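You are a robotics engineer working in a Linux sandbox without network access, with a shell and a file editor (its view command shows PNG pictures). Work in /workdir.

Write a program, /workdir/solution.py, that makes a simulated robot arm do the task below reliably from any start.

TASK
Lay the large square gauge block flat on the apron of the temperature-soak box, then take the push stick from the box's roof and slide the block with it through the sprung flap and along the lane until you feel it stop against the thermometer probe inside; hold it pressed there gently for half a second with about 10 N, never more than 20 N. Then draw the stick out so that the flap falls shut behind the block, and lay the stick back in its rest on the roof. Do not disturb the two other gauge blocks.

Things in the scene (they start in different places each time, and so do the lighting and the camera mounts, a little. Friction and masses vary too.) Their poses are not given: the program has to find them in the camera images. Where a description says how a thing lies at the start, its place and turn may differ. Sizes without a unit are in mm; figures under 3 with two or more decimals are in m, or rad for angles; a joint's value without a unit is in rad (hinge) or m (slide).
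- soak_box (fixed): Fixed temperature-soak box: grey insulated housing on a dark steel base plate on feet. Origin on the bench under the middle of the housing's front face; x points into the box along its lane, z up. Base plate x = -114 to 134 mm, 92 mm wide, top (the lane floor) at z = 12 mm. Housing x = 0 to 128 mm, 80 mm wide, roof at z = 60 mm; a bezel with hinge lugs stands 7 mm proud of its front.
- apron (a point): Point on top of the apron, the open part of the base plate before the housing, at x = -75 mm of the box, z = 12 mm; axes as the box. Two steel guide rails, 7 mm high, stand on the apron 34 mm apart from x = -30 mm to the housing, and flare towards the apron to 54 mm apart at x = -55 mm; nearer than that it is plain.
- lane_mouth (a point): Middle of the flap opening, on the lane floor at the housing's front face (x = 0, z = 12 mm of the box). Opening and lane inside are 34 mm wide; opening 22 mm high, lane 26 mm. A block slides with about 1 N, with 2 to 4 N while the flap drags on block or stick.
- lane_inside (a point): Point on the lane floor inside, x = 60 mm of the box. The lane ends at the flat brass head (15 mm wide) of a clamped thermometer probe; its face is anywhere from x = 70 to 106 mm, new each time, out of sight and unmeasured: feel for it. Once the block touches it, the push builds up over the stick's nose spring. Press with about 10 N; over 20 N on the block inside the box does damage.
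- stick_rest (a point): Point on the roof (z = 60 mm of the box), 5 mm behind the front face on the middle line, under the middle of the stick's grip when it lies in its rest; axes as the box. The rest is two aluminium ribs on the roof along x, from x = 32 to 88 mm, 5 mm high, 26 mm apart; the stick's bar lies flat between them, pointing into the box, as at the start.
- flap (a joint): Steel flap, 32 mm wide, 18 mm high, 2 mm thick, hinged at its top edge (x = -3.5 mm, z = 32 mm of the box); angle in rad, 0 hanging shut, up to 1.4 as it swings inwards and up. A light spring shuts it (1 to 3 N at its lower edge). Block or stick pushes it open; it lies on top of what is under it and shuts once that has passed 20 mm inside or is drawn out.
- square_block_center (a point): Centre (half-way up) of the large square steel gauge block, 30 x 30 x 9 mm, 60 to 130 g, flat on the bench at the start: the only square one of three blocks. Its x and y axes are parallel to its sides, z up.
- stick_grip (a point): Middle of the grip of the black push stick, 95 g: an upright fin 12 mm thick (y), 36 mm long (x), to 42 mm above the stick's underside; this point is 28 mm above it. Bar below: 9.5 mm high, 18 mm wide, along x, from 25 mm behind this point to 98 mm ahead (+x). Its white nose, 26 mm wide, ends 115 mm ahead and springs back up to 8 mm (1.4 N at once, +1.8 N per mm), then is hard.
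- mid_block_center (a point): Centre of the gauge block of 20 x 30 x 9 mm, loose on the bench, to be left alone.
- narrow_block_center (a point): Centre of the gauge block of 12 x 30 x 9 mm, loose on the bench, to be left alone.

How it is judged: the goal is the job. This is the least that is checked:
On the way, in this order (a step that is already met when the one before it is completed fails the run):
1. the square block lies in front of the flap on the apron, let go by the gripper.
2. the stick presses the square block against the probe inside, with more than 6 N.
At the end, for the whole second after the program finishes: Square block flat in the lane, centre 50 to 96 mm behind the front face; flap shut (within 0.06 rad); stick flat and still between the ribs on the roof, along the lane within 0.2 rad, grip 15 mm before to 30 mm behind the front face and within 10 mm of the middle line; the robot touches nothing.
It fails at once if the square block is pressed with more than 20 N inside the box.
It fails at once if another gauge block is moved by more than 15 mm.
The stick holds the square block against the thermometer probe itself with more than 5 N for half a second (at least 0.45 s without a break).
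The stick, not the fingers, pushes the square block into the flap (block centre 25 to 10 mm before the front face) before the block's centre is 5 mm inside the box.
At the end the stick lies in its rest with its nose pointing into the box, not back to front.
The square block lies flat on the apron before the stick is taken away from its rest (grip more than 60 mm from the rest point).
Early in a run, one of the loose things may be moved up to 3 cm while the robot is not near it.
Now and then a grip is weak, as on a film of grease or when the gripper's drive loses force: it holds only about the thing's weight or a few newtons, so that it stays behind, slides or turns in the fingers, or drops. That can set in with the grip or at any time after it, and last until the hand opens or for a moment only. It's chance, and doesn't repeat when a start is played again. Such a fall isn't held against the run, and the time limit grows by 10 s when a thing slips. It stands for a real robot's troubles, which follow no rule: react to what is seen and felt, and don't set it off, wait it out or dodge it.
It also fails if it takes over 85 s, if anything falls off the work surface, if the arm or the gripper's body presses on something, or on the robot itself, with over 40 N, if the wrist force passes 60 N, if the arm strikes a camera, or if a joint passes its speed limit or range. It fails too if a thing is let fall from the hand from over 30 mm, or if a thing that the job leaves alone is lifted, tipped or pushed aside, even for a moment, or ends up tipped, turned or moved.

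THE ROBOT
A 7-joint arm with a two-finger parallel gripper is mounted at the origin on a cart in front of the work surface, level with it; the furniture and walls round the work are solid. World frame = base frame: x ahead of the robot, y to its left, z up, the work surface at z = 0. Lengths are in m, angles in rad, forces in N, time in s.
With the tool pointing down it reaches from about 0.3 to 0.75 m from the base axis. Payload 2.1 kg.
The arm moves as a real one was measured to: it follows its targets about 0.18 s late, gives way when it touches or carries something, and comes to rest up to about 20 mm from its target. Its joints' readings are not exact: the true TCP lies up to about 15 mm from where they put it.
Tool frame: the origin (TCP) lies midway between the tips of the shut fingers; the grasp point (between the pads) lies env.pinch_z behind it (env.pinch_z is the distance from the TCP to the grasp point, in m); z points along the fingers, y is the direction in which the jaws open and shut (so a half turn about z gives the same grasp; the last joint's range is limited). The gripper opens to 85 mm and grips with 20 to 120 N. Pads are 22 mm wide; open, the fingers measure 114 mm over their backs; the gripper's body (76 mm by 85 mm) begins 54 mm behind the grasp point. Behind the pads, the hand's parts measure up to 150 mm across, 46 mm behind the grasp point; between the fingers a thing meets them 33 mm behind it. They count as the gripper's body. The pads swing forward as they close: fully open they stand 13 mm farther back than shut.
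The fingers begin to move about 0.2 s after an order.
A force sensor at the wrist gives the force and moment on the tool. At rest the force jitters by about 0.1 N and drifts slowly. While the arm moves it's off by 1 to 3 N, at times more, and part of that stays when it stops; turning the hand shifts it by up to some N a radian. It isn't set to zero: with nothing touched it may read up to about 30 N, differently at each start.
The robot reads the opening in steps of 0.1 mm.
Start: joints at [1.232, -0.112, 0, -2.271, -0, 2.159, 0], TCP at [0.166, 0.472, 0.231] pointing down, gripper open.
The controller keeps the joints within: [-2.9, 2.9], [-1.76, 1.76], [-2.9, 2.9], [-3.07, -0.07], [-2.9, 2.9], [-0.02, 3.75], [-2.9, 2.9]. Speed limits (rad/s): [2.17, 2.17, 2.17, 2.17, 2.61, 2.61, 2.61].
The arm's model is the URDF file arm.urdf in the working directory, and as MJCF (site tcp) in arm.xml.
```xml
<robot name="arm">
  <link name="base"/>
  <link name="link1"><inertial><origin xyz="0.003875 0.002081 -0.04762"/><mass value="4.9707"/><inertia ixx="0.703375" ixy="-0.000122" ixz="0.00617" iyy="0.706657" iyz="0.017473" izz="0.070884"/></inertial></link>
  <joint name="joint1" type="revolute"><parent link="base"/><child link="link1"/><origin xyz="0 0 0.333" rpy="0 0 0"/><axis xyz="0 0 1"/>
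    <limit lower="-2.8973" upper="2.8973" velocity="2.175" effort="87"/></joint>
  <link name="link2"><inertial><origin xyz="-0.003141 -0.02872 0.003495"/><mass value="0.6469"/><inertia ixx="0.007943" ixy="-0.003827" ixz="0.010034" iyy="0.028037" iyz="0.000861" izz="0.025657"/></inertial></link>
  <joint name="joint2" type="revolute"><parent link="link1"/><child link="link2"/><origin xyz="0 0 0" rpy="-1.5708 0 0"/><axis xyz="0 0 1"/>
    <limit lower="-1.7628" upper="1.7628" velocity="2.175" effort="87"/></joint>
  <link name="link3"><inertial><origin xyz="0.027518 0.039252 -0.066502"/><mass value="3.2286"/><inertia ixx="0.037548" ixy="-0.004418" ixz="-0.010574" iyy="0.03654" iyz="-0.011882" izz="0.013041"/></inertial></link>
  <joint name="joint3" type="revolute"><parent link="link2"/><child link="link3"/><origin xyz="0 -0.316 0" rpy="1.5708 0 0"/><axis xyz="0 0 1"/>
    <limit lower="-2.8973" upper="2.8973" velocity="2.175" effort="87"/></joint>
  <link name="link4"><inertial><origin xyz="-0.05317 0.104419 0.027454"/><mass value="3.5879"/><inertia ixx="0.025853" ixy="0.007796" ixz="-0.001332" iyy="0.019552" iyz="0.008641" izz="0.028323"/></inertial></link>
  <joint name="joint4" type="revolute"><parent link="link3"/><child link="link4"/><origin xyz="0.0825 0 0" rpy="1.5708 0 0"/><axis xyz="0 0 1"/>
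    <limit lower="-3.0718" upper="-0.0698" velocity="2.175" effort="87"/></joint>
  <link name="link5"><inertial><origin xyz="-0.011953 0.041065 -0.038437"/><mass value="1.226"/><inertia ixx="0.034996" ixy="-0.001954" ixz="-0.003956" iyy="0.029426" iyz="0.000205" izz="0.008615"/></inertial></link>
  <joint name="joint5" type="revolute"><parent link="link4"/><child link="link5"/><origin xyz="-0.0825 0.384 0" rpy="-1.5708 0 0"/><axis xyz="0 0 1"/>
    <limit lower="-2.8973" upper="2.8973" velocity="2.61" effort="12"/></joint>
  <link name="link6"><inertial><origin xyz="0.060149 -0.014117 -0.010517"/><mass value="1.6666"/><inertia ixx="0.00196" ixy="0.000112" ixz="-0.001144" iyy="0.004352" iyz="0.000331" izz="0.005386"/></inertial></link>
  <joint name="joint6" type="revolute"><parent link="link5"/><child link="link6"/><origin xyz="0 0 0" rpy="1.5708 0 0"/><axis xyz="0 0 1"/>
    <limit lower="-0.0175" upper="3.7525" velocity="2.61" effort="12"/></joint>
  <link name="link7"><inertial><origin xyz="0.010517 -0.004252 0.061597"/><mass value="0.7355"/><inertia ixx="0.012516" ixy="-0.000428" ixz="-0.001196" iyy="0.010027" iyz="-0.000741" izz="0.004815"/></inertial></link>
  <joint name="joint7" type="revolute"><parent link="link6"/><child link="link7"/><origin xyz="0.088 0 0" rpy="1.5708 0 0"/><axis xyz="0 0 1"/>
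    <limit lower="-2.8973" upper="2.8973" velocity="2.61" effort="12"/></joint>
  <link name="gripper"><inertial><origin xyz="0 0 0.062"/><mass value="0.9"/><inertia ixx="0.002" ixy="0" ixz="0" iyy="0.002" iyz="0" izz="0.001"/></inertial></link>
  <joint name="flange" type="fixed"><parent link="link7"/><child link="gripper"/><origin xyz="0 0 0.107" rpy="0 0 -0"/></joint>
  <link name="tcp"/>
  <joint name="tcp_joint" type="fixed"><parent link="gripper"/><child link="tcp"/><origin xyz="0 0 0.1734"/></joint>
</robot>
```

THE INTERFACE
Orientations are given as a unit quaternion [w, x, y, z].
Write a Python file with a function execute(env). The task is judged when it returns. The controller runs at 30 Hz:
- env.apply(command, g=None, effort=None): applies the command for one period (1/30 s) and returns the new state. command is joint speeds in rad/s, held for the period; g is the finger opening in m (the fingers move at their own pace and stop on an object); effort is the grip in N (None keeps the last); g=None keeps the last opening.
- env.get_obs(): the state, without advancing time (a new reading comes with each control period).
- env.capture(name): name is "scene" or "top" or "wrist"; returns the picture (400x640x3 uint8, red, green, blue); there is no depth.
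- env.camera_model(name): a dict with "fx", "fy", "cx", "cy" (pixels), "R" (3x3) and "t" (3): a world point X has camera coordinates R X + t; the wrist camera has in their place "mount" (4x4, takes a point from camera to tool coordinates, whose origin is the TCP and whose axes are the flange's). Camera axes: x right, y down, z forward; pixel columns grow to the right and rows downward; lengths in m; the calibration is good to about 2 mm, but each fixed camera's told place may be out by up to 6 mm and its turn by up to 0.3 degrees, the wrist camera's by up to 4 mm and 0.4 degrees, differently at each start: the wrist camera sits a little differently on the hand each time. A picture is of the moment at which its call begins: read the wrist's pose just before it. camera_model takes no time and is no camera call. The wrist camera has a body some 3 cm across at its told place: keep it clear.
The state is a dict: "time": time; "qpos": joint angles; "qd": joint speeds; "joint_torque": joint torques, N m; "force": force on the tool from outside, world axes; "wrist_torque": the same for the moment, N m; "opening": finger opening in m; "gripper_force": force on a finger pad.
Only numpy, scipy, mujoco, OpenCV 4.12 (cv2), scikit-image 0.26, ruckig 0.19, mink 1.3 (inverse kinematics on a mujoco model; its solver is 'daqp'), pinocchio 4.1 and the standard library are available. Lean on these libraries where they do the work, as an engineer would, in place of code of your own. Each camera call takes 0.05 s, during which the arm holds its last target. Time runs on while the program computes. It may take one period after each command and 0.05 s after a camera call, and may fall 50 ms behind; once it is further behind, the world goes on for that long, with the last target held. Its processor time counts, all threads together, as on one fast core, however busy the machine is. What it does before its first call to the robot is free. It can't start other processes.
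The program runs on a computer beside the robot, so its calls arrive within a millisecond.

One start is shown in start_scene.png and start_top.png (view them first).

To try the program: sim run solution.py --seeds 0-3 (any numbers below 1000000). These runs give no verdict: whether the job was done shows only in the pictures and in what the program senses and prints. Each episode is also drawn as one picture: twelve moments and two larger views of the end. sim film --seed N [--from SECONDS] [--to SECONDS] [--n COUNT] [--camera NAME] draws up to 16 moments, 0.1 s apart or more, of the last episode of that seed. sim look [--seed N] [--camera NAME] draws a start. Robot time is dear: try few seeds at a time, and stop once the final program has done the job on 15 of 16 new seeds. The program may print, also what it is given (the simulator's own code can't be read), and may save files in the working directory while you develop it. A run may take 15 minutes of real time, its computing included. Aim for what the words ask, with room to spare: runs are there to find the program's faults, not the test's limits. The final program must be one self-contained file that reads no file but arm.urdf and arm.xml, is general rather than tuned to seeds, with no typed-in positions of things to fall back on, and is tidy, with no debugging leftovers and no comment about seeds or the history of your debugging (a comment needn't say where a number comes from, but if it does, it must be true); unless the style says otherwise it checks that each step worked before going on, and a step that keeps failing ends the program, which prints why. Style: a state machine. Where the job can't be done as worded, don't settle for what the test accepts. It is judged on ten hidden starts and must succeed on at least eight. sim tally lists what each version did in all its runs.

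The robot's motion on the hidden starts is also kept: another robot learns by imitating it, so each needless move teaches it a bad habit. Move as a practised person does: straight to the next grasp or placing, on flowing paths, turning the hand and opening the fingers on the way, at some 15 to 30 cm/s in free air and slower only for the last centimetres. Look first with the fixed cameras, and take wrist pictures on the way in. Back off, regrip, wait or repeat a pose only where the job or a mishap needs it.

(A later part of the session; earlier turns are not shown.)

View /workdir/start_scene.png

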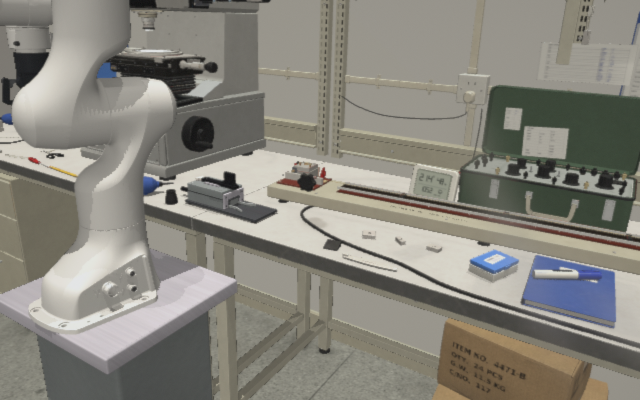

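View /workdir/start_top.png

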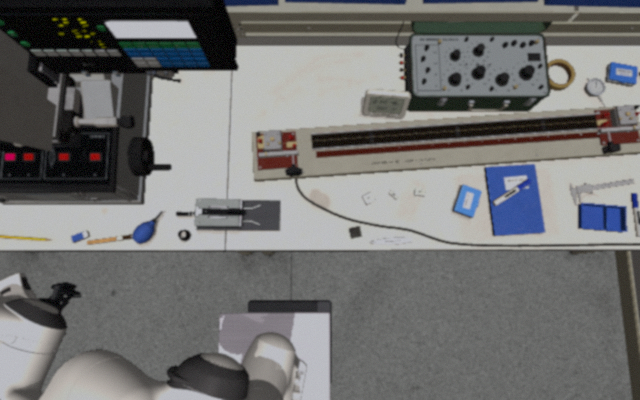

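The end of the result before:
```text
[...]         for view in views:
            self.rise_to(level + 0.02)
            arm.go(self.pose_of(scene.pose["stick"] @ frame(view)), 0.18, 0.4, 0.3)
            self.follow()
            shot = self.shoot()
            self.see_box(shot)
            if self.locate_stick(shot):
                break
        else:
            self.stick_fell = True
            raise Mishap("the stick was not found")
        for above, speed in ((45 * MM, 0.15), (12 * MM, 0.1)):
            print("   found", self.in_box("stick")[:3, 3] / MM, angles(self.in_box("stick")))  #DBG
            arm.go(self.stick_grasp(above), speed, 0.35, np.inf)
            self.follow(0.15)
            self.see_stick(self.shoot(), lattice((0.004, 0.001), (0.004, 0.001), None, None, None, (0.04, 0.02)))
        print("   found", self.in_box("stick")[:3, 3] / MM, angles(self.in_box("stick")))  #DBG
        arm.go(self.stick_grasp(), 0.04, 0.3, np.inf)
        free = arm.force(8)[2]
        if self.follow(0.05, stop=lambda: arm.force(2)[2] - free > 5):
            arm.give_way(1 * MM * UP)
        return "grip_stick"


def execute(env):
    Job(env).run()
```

```bash
cd /workdir; cat out.txt | grep -v LOG | cut -c1-200 | awk '/^seed 66|^seed 35/{p=1} /^seed 44|^seed 15/{p=0} p' | head -150; cat twr.py
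```

```bash
cd /workdir; cat > v1.py <<'E'
from show import *
out=[]
for s in (66,35):
    c,l,p=load(s)
    top=[x for x in p if x['n']=='top'][0]['im']; sc=[x for x in p if x['n']=='scene'][0]['im']
    w=[x for x in p if x['n']=='wrist' and 3<x['o']['time']<6.5]
    print([round(x['o']['time'],2) for x in w])
    out.append(np.hstack([top,w[-4]['im'],w[-1]['im']]))
cv2.imwrite('m.png',np.vstack(out)[...,::-1])
E
OMP_NUM_THREADS=1 python v1.py
```

View /workdir/m.png

```text
seed 66: ran (23.6 s, 0.35 s of it while the program computed)
  peaks (forces smoothed over 0.04 s; joint_speed as a share of its limit): {'wrist_N': 25.79, 'joint_speed': 0.63}
  printed:
      0.0 s  survey
      0.6 s  fly_to_block
      3.9 s  grasp_block
       labels 4.0 30 0.91 0.05 13,-17 | 20 0.92 0.04 -38,-111 | 12 0.92 0.17 -3,68 |
       labels 4.2 30 0.93 0.07 0,0 |
       labels 4.5 30 0.94 0.04 0,0 |
       labels 4.7 30 0.96 0.07 -0,-0 |
       labels 5.0 30 0.96 0.08 -0,-0 |
       labels 5.2 30 0.97 0.09 -0,-0 |
             the hand met something with 16 N
      6.1 s  search_block
       labels 7.8 30 0.94 0.06 -0,-2 | 12 0.89 0.19 -17,83 |
       block in box [-449.492  -98.226    9.   ] -0.5023405973377617
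      7.8 s  grasp_block
       labels 7.9 30 0.94 0.08 -0,-0 |
       labels 8.1 30 0.91 0.03 0,0 |
       labels 8.4 30 0.96 0.08 0,0 |
             the hand met something with 21 N
      9.2 s  search_block
       labels 10.9
       labels 12.3 20 0.94 0.04 7,-17 | 30 0.91 0.04 59,77 |
       labels 13.7 20 0.93 0.08 16,-5 |
       labels 15.1 20 0.94 0.04 -8,-17 | 30 0.92 0.06 44,77 |
       labels 16.9 30 0.96 0.09 25,-101 | 12 0.94 0.18 8,-16 |
       block in box [-450.615  -98.06     9.   ] -0.4957701666894665
     16.9 s  grasp_block
       labels 17.0 30 0.97 0.09 -0,0 |
       labels 17.2 30 0.97 0.09 -0,0 |
       labels 17.5 30 0.90 0.06 0,0 |
       labels 17.7 30 0.97 0.07 0,0 |
       labels 18.0 30 0.96 0.05 0,0 |
             the hand met something with 24 N
     18.9 s  search_block
       labels 20.6 30 0.87 0.04 -0,-0 |
       block in box [-450.286  -97.757    9.   ] -0.5103332565057483
     20.6 s  grasp_block
       labels 20.7
       labels 20.9 30 0.92 0.07 -0,0 |
       labels 21.2 30 0.96 0.07 0,0 |
             the hand met something with 18 N
    Stopped: grasp_block failed 4 times; the last time, the hand met something with 18 N.
seed 35: ran (31.99 s, 0.44 s of it while the program computed)
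  peaks (forces smoothed over 0.04 s; joint_speed as a share of its limit): {'wrist_N': 25.39, 'joint_speed': 0.45}
  printed:
      0.0 s  survey
      0.6 s  fly_to_block
      4.3 s  grasp_block
       labels 4.3 30 0.90 0.04 22,-14 |
       labels 4.6 30 0.94 0.06 0,1 |
       labels 4.8 30 0.97 0.07 -0,1 | 12 0.90 0.17 -59,-34 |
       labels 5.4 30 0.97 0.07 0,1 |
             the hand met something with 14 N
      5.8 s  search_block
       labels 7.5
       labels 9.3 20 0.93 0.02 4,-6 |
       labels 10.8 20 0.93 0.03 16,-2 |
       labels 12.6 30 0.94 0.06 33,-1 | 12 0.93 0.19 -25,-36 |
       block in box [-485.638 -121.618    9.   ] 0.44225179620176025
     12.6 s  grasp_block
       labels 12.7 30 0.94 0.08 -0,-0 | 12 0.94 0.18 -58,-35 |
       labels 12.9 30 0.96 0.06 -0,0 | 12 0.96 0.18 -58,-35 |
       labels 13.2 30 0.97 0.06 0,0 | 12 0.96 0.19 -58,-35 |
       labels 13.7 30 0.98 0.08 -0,0 |
             the hand met something with 14 N
     14.1 s  search_block
       labels 15.8
       labels 17.6 20 0.94 0.04 5,-6 |
       labels 19.0 20 0.93 0.02 17,-2 |
       labels 20.8 30 0.93 0.07 33,-1 | 12 0.94 0.17 -25,-36 |
       block in box [-486.124 -121.975    9.   ] 0.4547181752368621
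     20.9 s  grasp_block
       labels 20.9 30 0.95 0.08 0,0 | 12 0.94 0.18 -58,-35 |
       labels 21.2 30 0.94 0.05 -0,0 | 12 0.95 0.19 -59,-35 |
       labels 21.4 30 0.97 0.06 0,-0 | 12 0.93 0.19 -59,-35 |
             the hand met something with 17 N
     22.2 s  search_block
       labels 23.9
       labels 25.8 20 0.93 0.04 5,-7 |
       labels 27.2 20 0.93 0.01 17,-3 |
       labels 29.0 30 0.91 0.06 33,-1 | 12 0.93 0.17 -25,-36 |
       block in box [-486.268 -121.942    9.   ] 0.443741731975706
     29.0 s  grasp_block
       labels 29.1 30 0.94 0.08 0,0 | 12 0.94 0.18 -58,-35 |
       labels 29.3 30 0.95 0.05 -0,0 | 12 0.95 0.18 -59,-35 |
       labels 29.6 30 0.97 0.07 0,0 | 12 0.94 0.18 -59,-35 |
             the hand met something with 18 N
    Stopped: grasp_block failed 4 times; the last time, the hand met something with 18 N.
seed 35 drawn, picture: /workdir/pics/film_35_35.png
seed 66 drawn, picture: /workdir/pics/film_35_66.png
4 run
import sys,time,pickle,glob
exec(''.join(open(f).read() for f in sorted(glob.glob('src/[a-d]*.py'))))
np.set_printoptions(precision=2,suppress=True,linewidth=170)
def draw(shot,dbg,S=2):
    im=cv2.resize((255*(shot.image[...,::-1]/255)**.7).astype(np.uint8),None,fx=S,fy=S,interpolation=cv2.INTER_CUBIC)
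    for D in dbg:
        name,px,ms,found,err,ag=D; e=np.full(len(px),9.); e[found]=err
        for p,m_,k in zip(px,ms,e): cv2.circle(im,tuple(np.rint((p+.5)*S-.5).astype(int)),2,(0,255,0) if abs(k)<1 else (0,0,255),-1)
    return im
if __name__=='__main__':
  out=[]
  for f in ['p1','s_4','s_6','s_8','s_9','s_15','s_20']:
    c,l,p=pickle.load(open(f'd/{f}.pkl','rb')); sc=Scene(c['wrist']); W=[Shot(x[2],x[1]) for x in p if x[0]=='wrist']
    b=BenchMap(p[0][2],Camera(c['top']),.009); T,_=find_box(b); sc.put('box',T,[.006,.006,0,0,0,.05]); T0=T
    t=time.process_time(); ok=sc.fit(W[0],'hand',lattice((.007,.0007),(.007,.0007),(.006,.002),None,None,None))
    print(f,'hand',ok,'%.2f'%sc.debug[-1],np.std(sc.debug[-2]).round(2),(sc.pose['mount']-c['wrist']['mount'])[:3,3]*1e3,time.process_time()-t); hd=sc.debug
    first=True
    for i,w in enumerate(W[1:9] if f=='p1' else W[1:4]):
        sc.pose['stick']=sc.pose['box']@frame([REST_X,0,ROOF+GRIP_HEIGHT]); sc.loosen('joints',[.0003]*7)
        t=time.process_time(); ok=sc.fit(w,'box',lattice((.024,.002),(.024,.002),None,None,None,(.09,.03)) if first else None); first&=not ok
        print('  ',ok,'%.2f'%sc.debug[-1],len(sc.debug[1]),'%.2f'%np.median(abs(sc.debug[-2])),(sc.pose['box']-T0)[:2,3]*1e3,'%.2f'%np.degrees(angles(sc.pose['box'])[0]),'tcp',(sc.tool(w.q)-sc.kin(w.q)[0])[:3,3]*1e3,'rel',(inv(sc.pose['box'])@sc.tool(W[2].q))[:3,3]*1e3,sc.joints*1e3,'%.3f'%(time.process_time()-t))
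        if i==1 or (f=='p1' and i in(4,6,7)): out.append(draw(w,[sc.debug,hd])[:,330:830])
  cv2.imwrite('m.png',np.vstack([np.hstack(out[:5]),np.hstack(out[5:10])]))
```

```text
[3.97, 4.22, 4.47, 4.72, 4.97, 5.22]
[4.33, 4.58, 4.83, 5.44]
```

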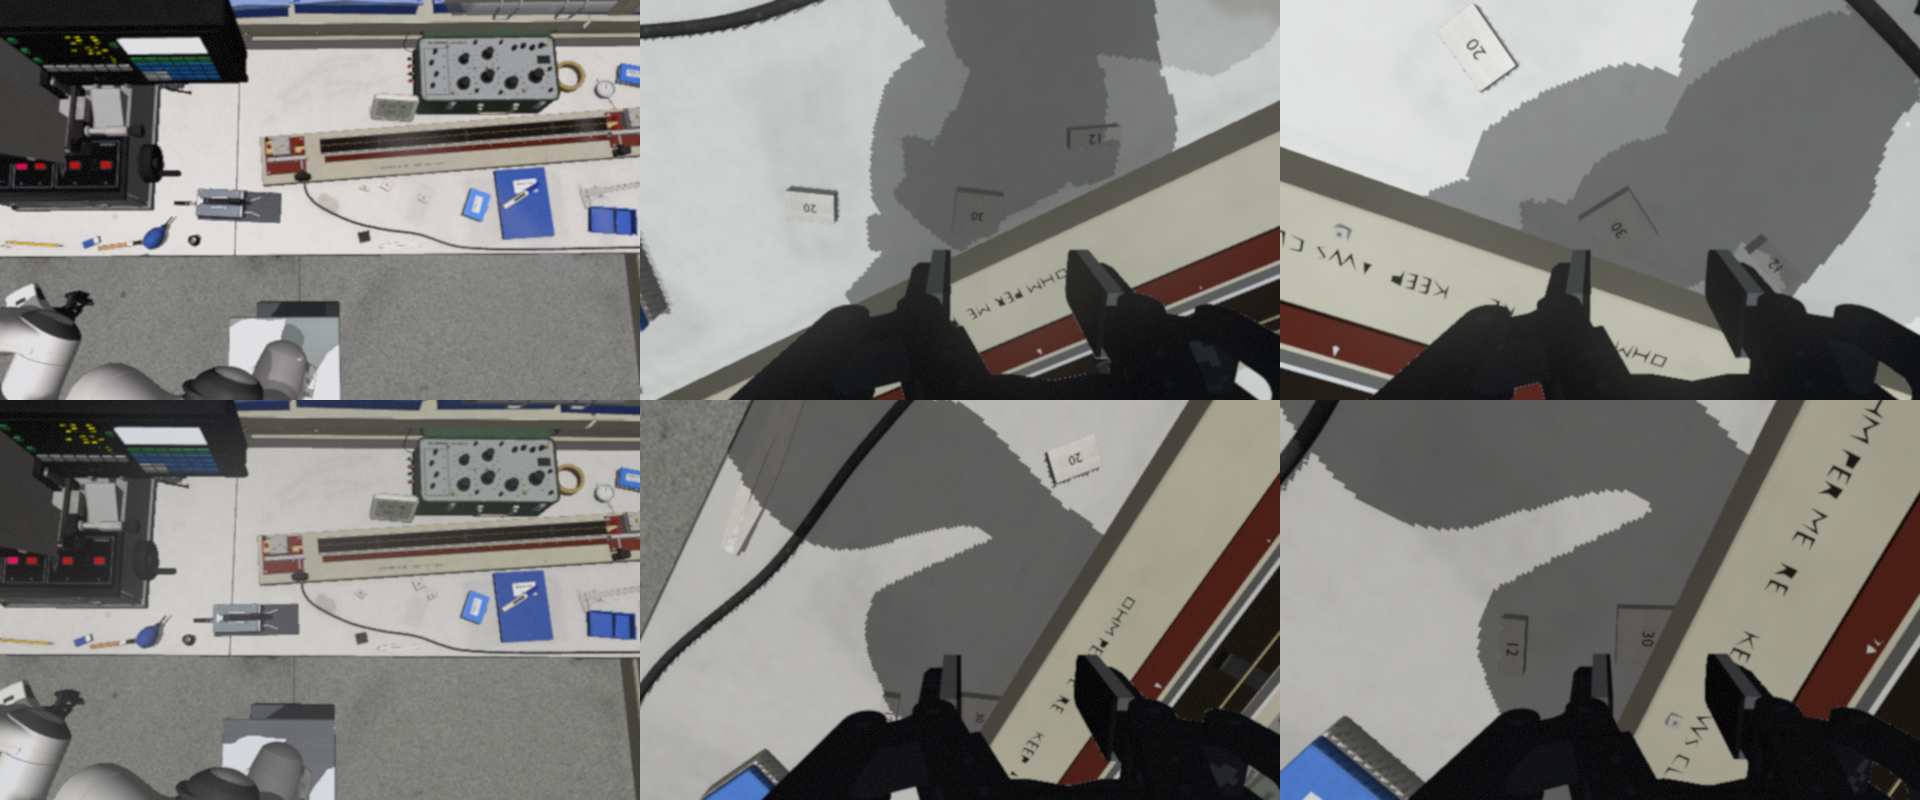

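```bash
cd /workdir; cat > v2.py <<'E'
from show import *
out=[]
for s in (66,35):
    c,l,p=load(s)
    top=[x for x in p if x['n']=='top'][0]['im']; sc=[x for x in p if x['n']=='scene'][0]['im']
    w=[x for x in p if x['n']=='wrist' and 3<x['o']['time']<6.5]
    B=[x for x in p if x['n']=='wrist' and 7<x['o']['time']<8][0]['pose']['block']; print(s,B[:3,3],angles(B))
    tc=Camera(c['top']); print('top eye',tc.eye, Camera(c['scene']).eye)
    b=BenchMap(top,tc,.009)
    k=Kinematics()
    for x in l:
        if 5.3<x[1]['time']<6.1: T=k(np.array(x[1]['qpos'])+x[3])[0]@UPRIGHT if 0 else k(np.array(x[1]['qpos'])+x[3])[0]@np.diag([-1.,1,-1,1]); print('  %.2f'%x[1]['time'],(T[:3,3]-[*B[:2,3],0])*1e3,angles(T),np.array(x[1]['force'])-l[120][1]['force'])
    row=[]
    cor=np.array([B[0,3]-.06,B[1,3]-.06,.009])
    def grid(im):
        im=im.copy()
        for i in range(0,481,40): cv2.line(im,(i,0),(i,8),(255,0,0)); cv2.line(im,(0,i),(8,i),(255,0,0))
        cv2.polylines(im,[np.rint((carry(B,corners(BLOCK)[[1,3,7,5]])[:,:2]-cor[:2])/.00025).astype(np.int32)],True,(0,255,0))
        return im
    row.append(grid(tc.rectify(top,cor,.00025,(480,480))))
    P=cor[:2]+np.indices((480,480))[::-1].transpose(1,2,0)*.00025
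    r=b.room(P); row.append(grid(np.dstack([(r[...,0]<0)*255,(r[...,1]<0)*255,r[...,0]*0+90]).astype(np.uint8)))
    for x,z in ((w[-1],.009),(w[-1],.05)):
        S=Scene(c['wrist']); S.joints=x['joints']; S.pose=x['pose']; cam=S.camera(np.array(x['o']['qpos'])); print('eye',cam.eye-[*B[:2,3],0])
        row.append(grid(cam.rectify(x['im'],[*cor[:2],z],.00025,(480,480))))
    out.append(np.hstack(row))
cv2.imwrite('m.png',np.vstack(out)[...,::-1])
cv2.imwrite('m2.png',cv2.resize(sc[100:350,100:600,::-1],None,fx=3.5,fy=3.5,interpolation=cv2.INTER_CUBIC))
E
OMP_NUM_THREADS=1 python v2.py
```

View /workdir/m.png

View /workdir/m2.png

```text
66 [ 0.55 -0.33  0.01] [-2.14  0.    0.  ]
top eye [ 0.25 -0.12  1.4 ] [-0.52 -0.73  0.51]
  5.33 [-3.87  5.77 56.84] [-2.54  0.04  0.  ] [-0.61 -1.42  1.01]
  5.37 [-3.43  5.19 56.75] [-2.51  0.04  0.  ] [-0.81 -0.22 -0.06]
  5.40 [-3.1   4.44 56.63] [-2.47  0.03  0.  ] [-0.76  0.47 -0.03]
  5.43 [-2.75  3.73 56.51] [-2.43  0.03  0.  ] [-1.89  0.42 -1.57]
  5.47 [-2.43  3.11 56.37] [-2.4   0.02  0.  ] [-2.37 -0.25 -0.45]
  5.50 [-2.07  2.73 56.22] [-2.36  0.02  0.  ] [-2.02 -0.77  0.22]
  5.53 [-1.69  2.55 56.03] [-2.33  0.02  0.  ] [-1.73  0.05  0.07]
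  5.57 [-1.28  2.5  55.76] [-2.3   0.02  0.  ] [-1.95 -0.14  0.48]
  5.60 [-0.92  2.45 55.32] [-2.28  0.01  0.  ] [-1.57 -1.17  0.74]
  5.63 [-0.59  2.32 54.62] [-2.25  0.01  0.  ] [-1.03 -0.76  1.09]
  5.67 [-0.5   2.21 53.52] [-2.23  0.01 -0.  ] [-0.67 -1.03  0.56]
  5.70 [-0.67  2.16 51.94] [-2.21  0.01 -0.  ] [-1.53 -0.54  0.68]
  5.73 [-0.94  2.05 49.9 ] [-2.2   0.01 -0.  ] [-0.95  0.17  1.04]
  5.77 [-0.75  1.65 47.88] [-2.18  0.01 -0.  ] [-13.31   6.59  39.65]
  5.80 [-1.09  1.56 48.26] [-2.17  0.   -0.  ] [-8.47  2.24  9.25]
  5.83 [-1.18  1.36 48.16] [-2.16  0.   -0.  ] [-6.78  0.99 14.62]
  5.87 [-1.27  1.18 48.1 ] [-2.15  0.   -0.  ] [-8.24  1.54 14.66]
  5.90 [-1.35  1.06 47.98] [-2.15  0.   -0.  ] [-8.91  2.01 18.7 ]
  5.93 [-1.41  0.98 48.03] [-2.14  0.   -0.  ] [-8.19  1.8  18.01]
  5.97 [-1.8   1.16 48.38] [-2.14  0.   -0.  ] [ 1.64 -2.47  4.28]
  6.00 [-2.45  1.54 49.23] [-2.14  0.   -0.  ] [-1.01  0.31 -1.82]
  6.03 [-3.32  2.07 50.12] [-2.14  0.   -0.  ] [-1.37  0.08  0.68]
  6.07 [-3.87  2.39 50.86] [-2.14  0.   -0.  ] [-1.37 -0.53  2.55]
eye [-0.07 -0.04  0.2 ]
eye [-0.07 -0.04  0.2 ]
35 [ 0.57 -0.42  0.01] [2.03 0.   0.  ]
top eye [ 0.24 -0.12  1.38] [-0.53 -0.73  0.48]
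  5.31 [-1.07 -1.91 53.76] [2.04 0.   0.  ] [ 0.26  0.16 -0.67]
  5.34 [-1.03 -1.85 50.11] [2.04 0.   0.  ] [-0.12 -0.16  1.63]
  5.38 [-0.73 -1.68 49.74] [2.04 0.   0.  ] [-7.46  1.14  8.39]
  5.41 [-0.68 -2.   49.81] [2.04 0.   0.  ] [-1.6   0.87  5.94]
  5.44 [-0.56 -1.99 49.57] [2.04 0.   0.  ] [-6.23  2.73 13.2 ]
  5.53 [-0.48 -1.83 49.7 ] [ 2.04  0.   -0.  ] [-7.13  4.5  21.45]
  5.56 [-0.49 -1.83 49.7 ] [ 2.04  0.   -0.  ] [-7.37  3.89 21.01]
  5.59 [-0.52 -1.8  49.57] [ 2.04  0.   -0.  ] [-7.75  4.74 24.48]
  5.62 [-0.6  -1.74 49.6 ] [ 2.04  0.   -0.  ] [-6.25  2.61 23.74]
  5.66 [-0.95 -1.62 50.05] [ 2.04  0.   -0.  ] [ 4.31 -3.68  7.12]
  5.69 [-1.23 -1.58 51.3 ] [ 2.04  0.   -0.  ] [-0.37  0.42 -2.1 ]
  5.72 [-1.8  -1.19 52.39] [ 2.04  0.   -0.  ] [-0.24  0.58  1.04]
  5.76 [-2.09 -0.9  53.21] [ 2.04  0.   -0.  ] [ 0.97 -0.54  3.92]
  5.79 [-2.56 -0.39 52.77] [ 2.04 -0.   -0.  ] [ 0.41 -0.22  1.17]
  5.83 [-3.31  0.23 51.45] [ 2.04 -0.    0.  ] [ 0.    0.44 -1.88]
  5.86 [-3.66  0.5  50.71] [ 2.04 -0.    0.  ] [0.42 0.21 0.05]
  5.89 [-3.57  0.43 50.92] [ 2.04 -0.    0.  ] [ 0.76 -0.66 -0.62]
  5.92 [-3.22  0.17 51.64] [ 2.04 -0.    0.  ] [ 0.03 -0.16 -0.44]
  5.96 [-2.68 -0.24 52.65] [ 2.04 -0.   -0.  ] [ 0.26 -0.35  0.04]
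  5.99 [-2.12 -0.67 53.79] [ 2.04  0.   -0.  ] [ 0.8  -0.6   0.23]
  6.03 [-1.66 -1.   54.81] [ 2.04  0.   -0.  ] [ 0.75 -0.37  0.7 ]
  6.06 [-1.4  -1.19 55.55] [ 2.04  0.   -0.  ] [0.7  0.06 0.45]
  6.09 [-1.29 -1.28 55.92] [ 2.04  0.   -0.  ] [0.59 0.13 0.9 ]
eye [-0.05  0.05  0.19]
eye [-0.05  0.05  0.19]
```

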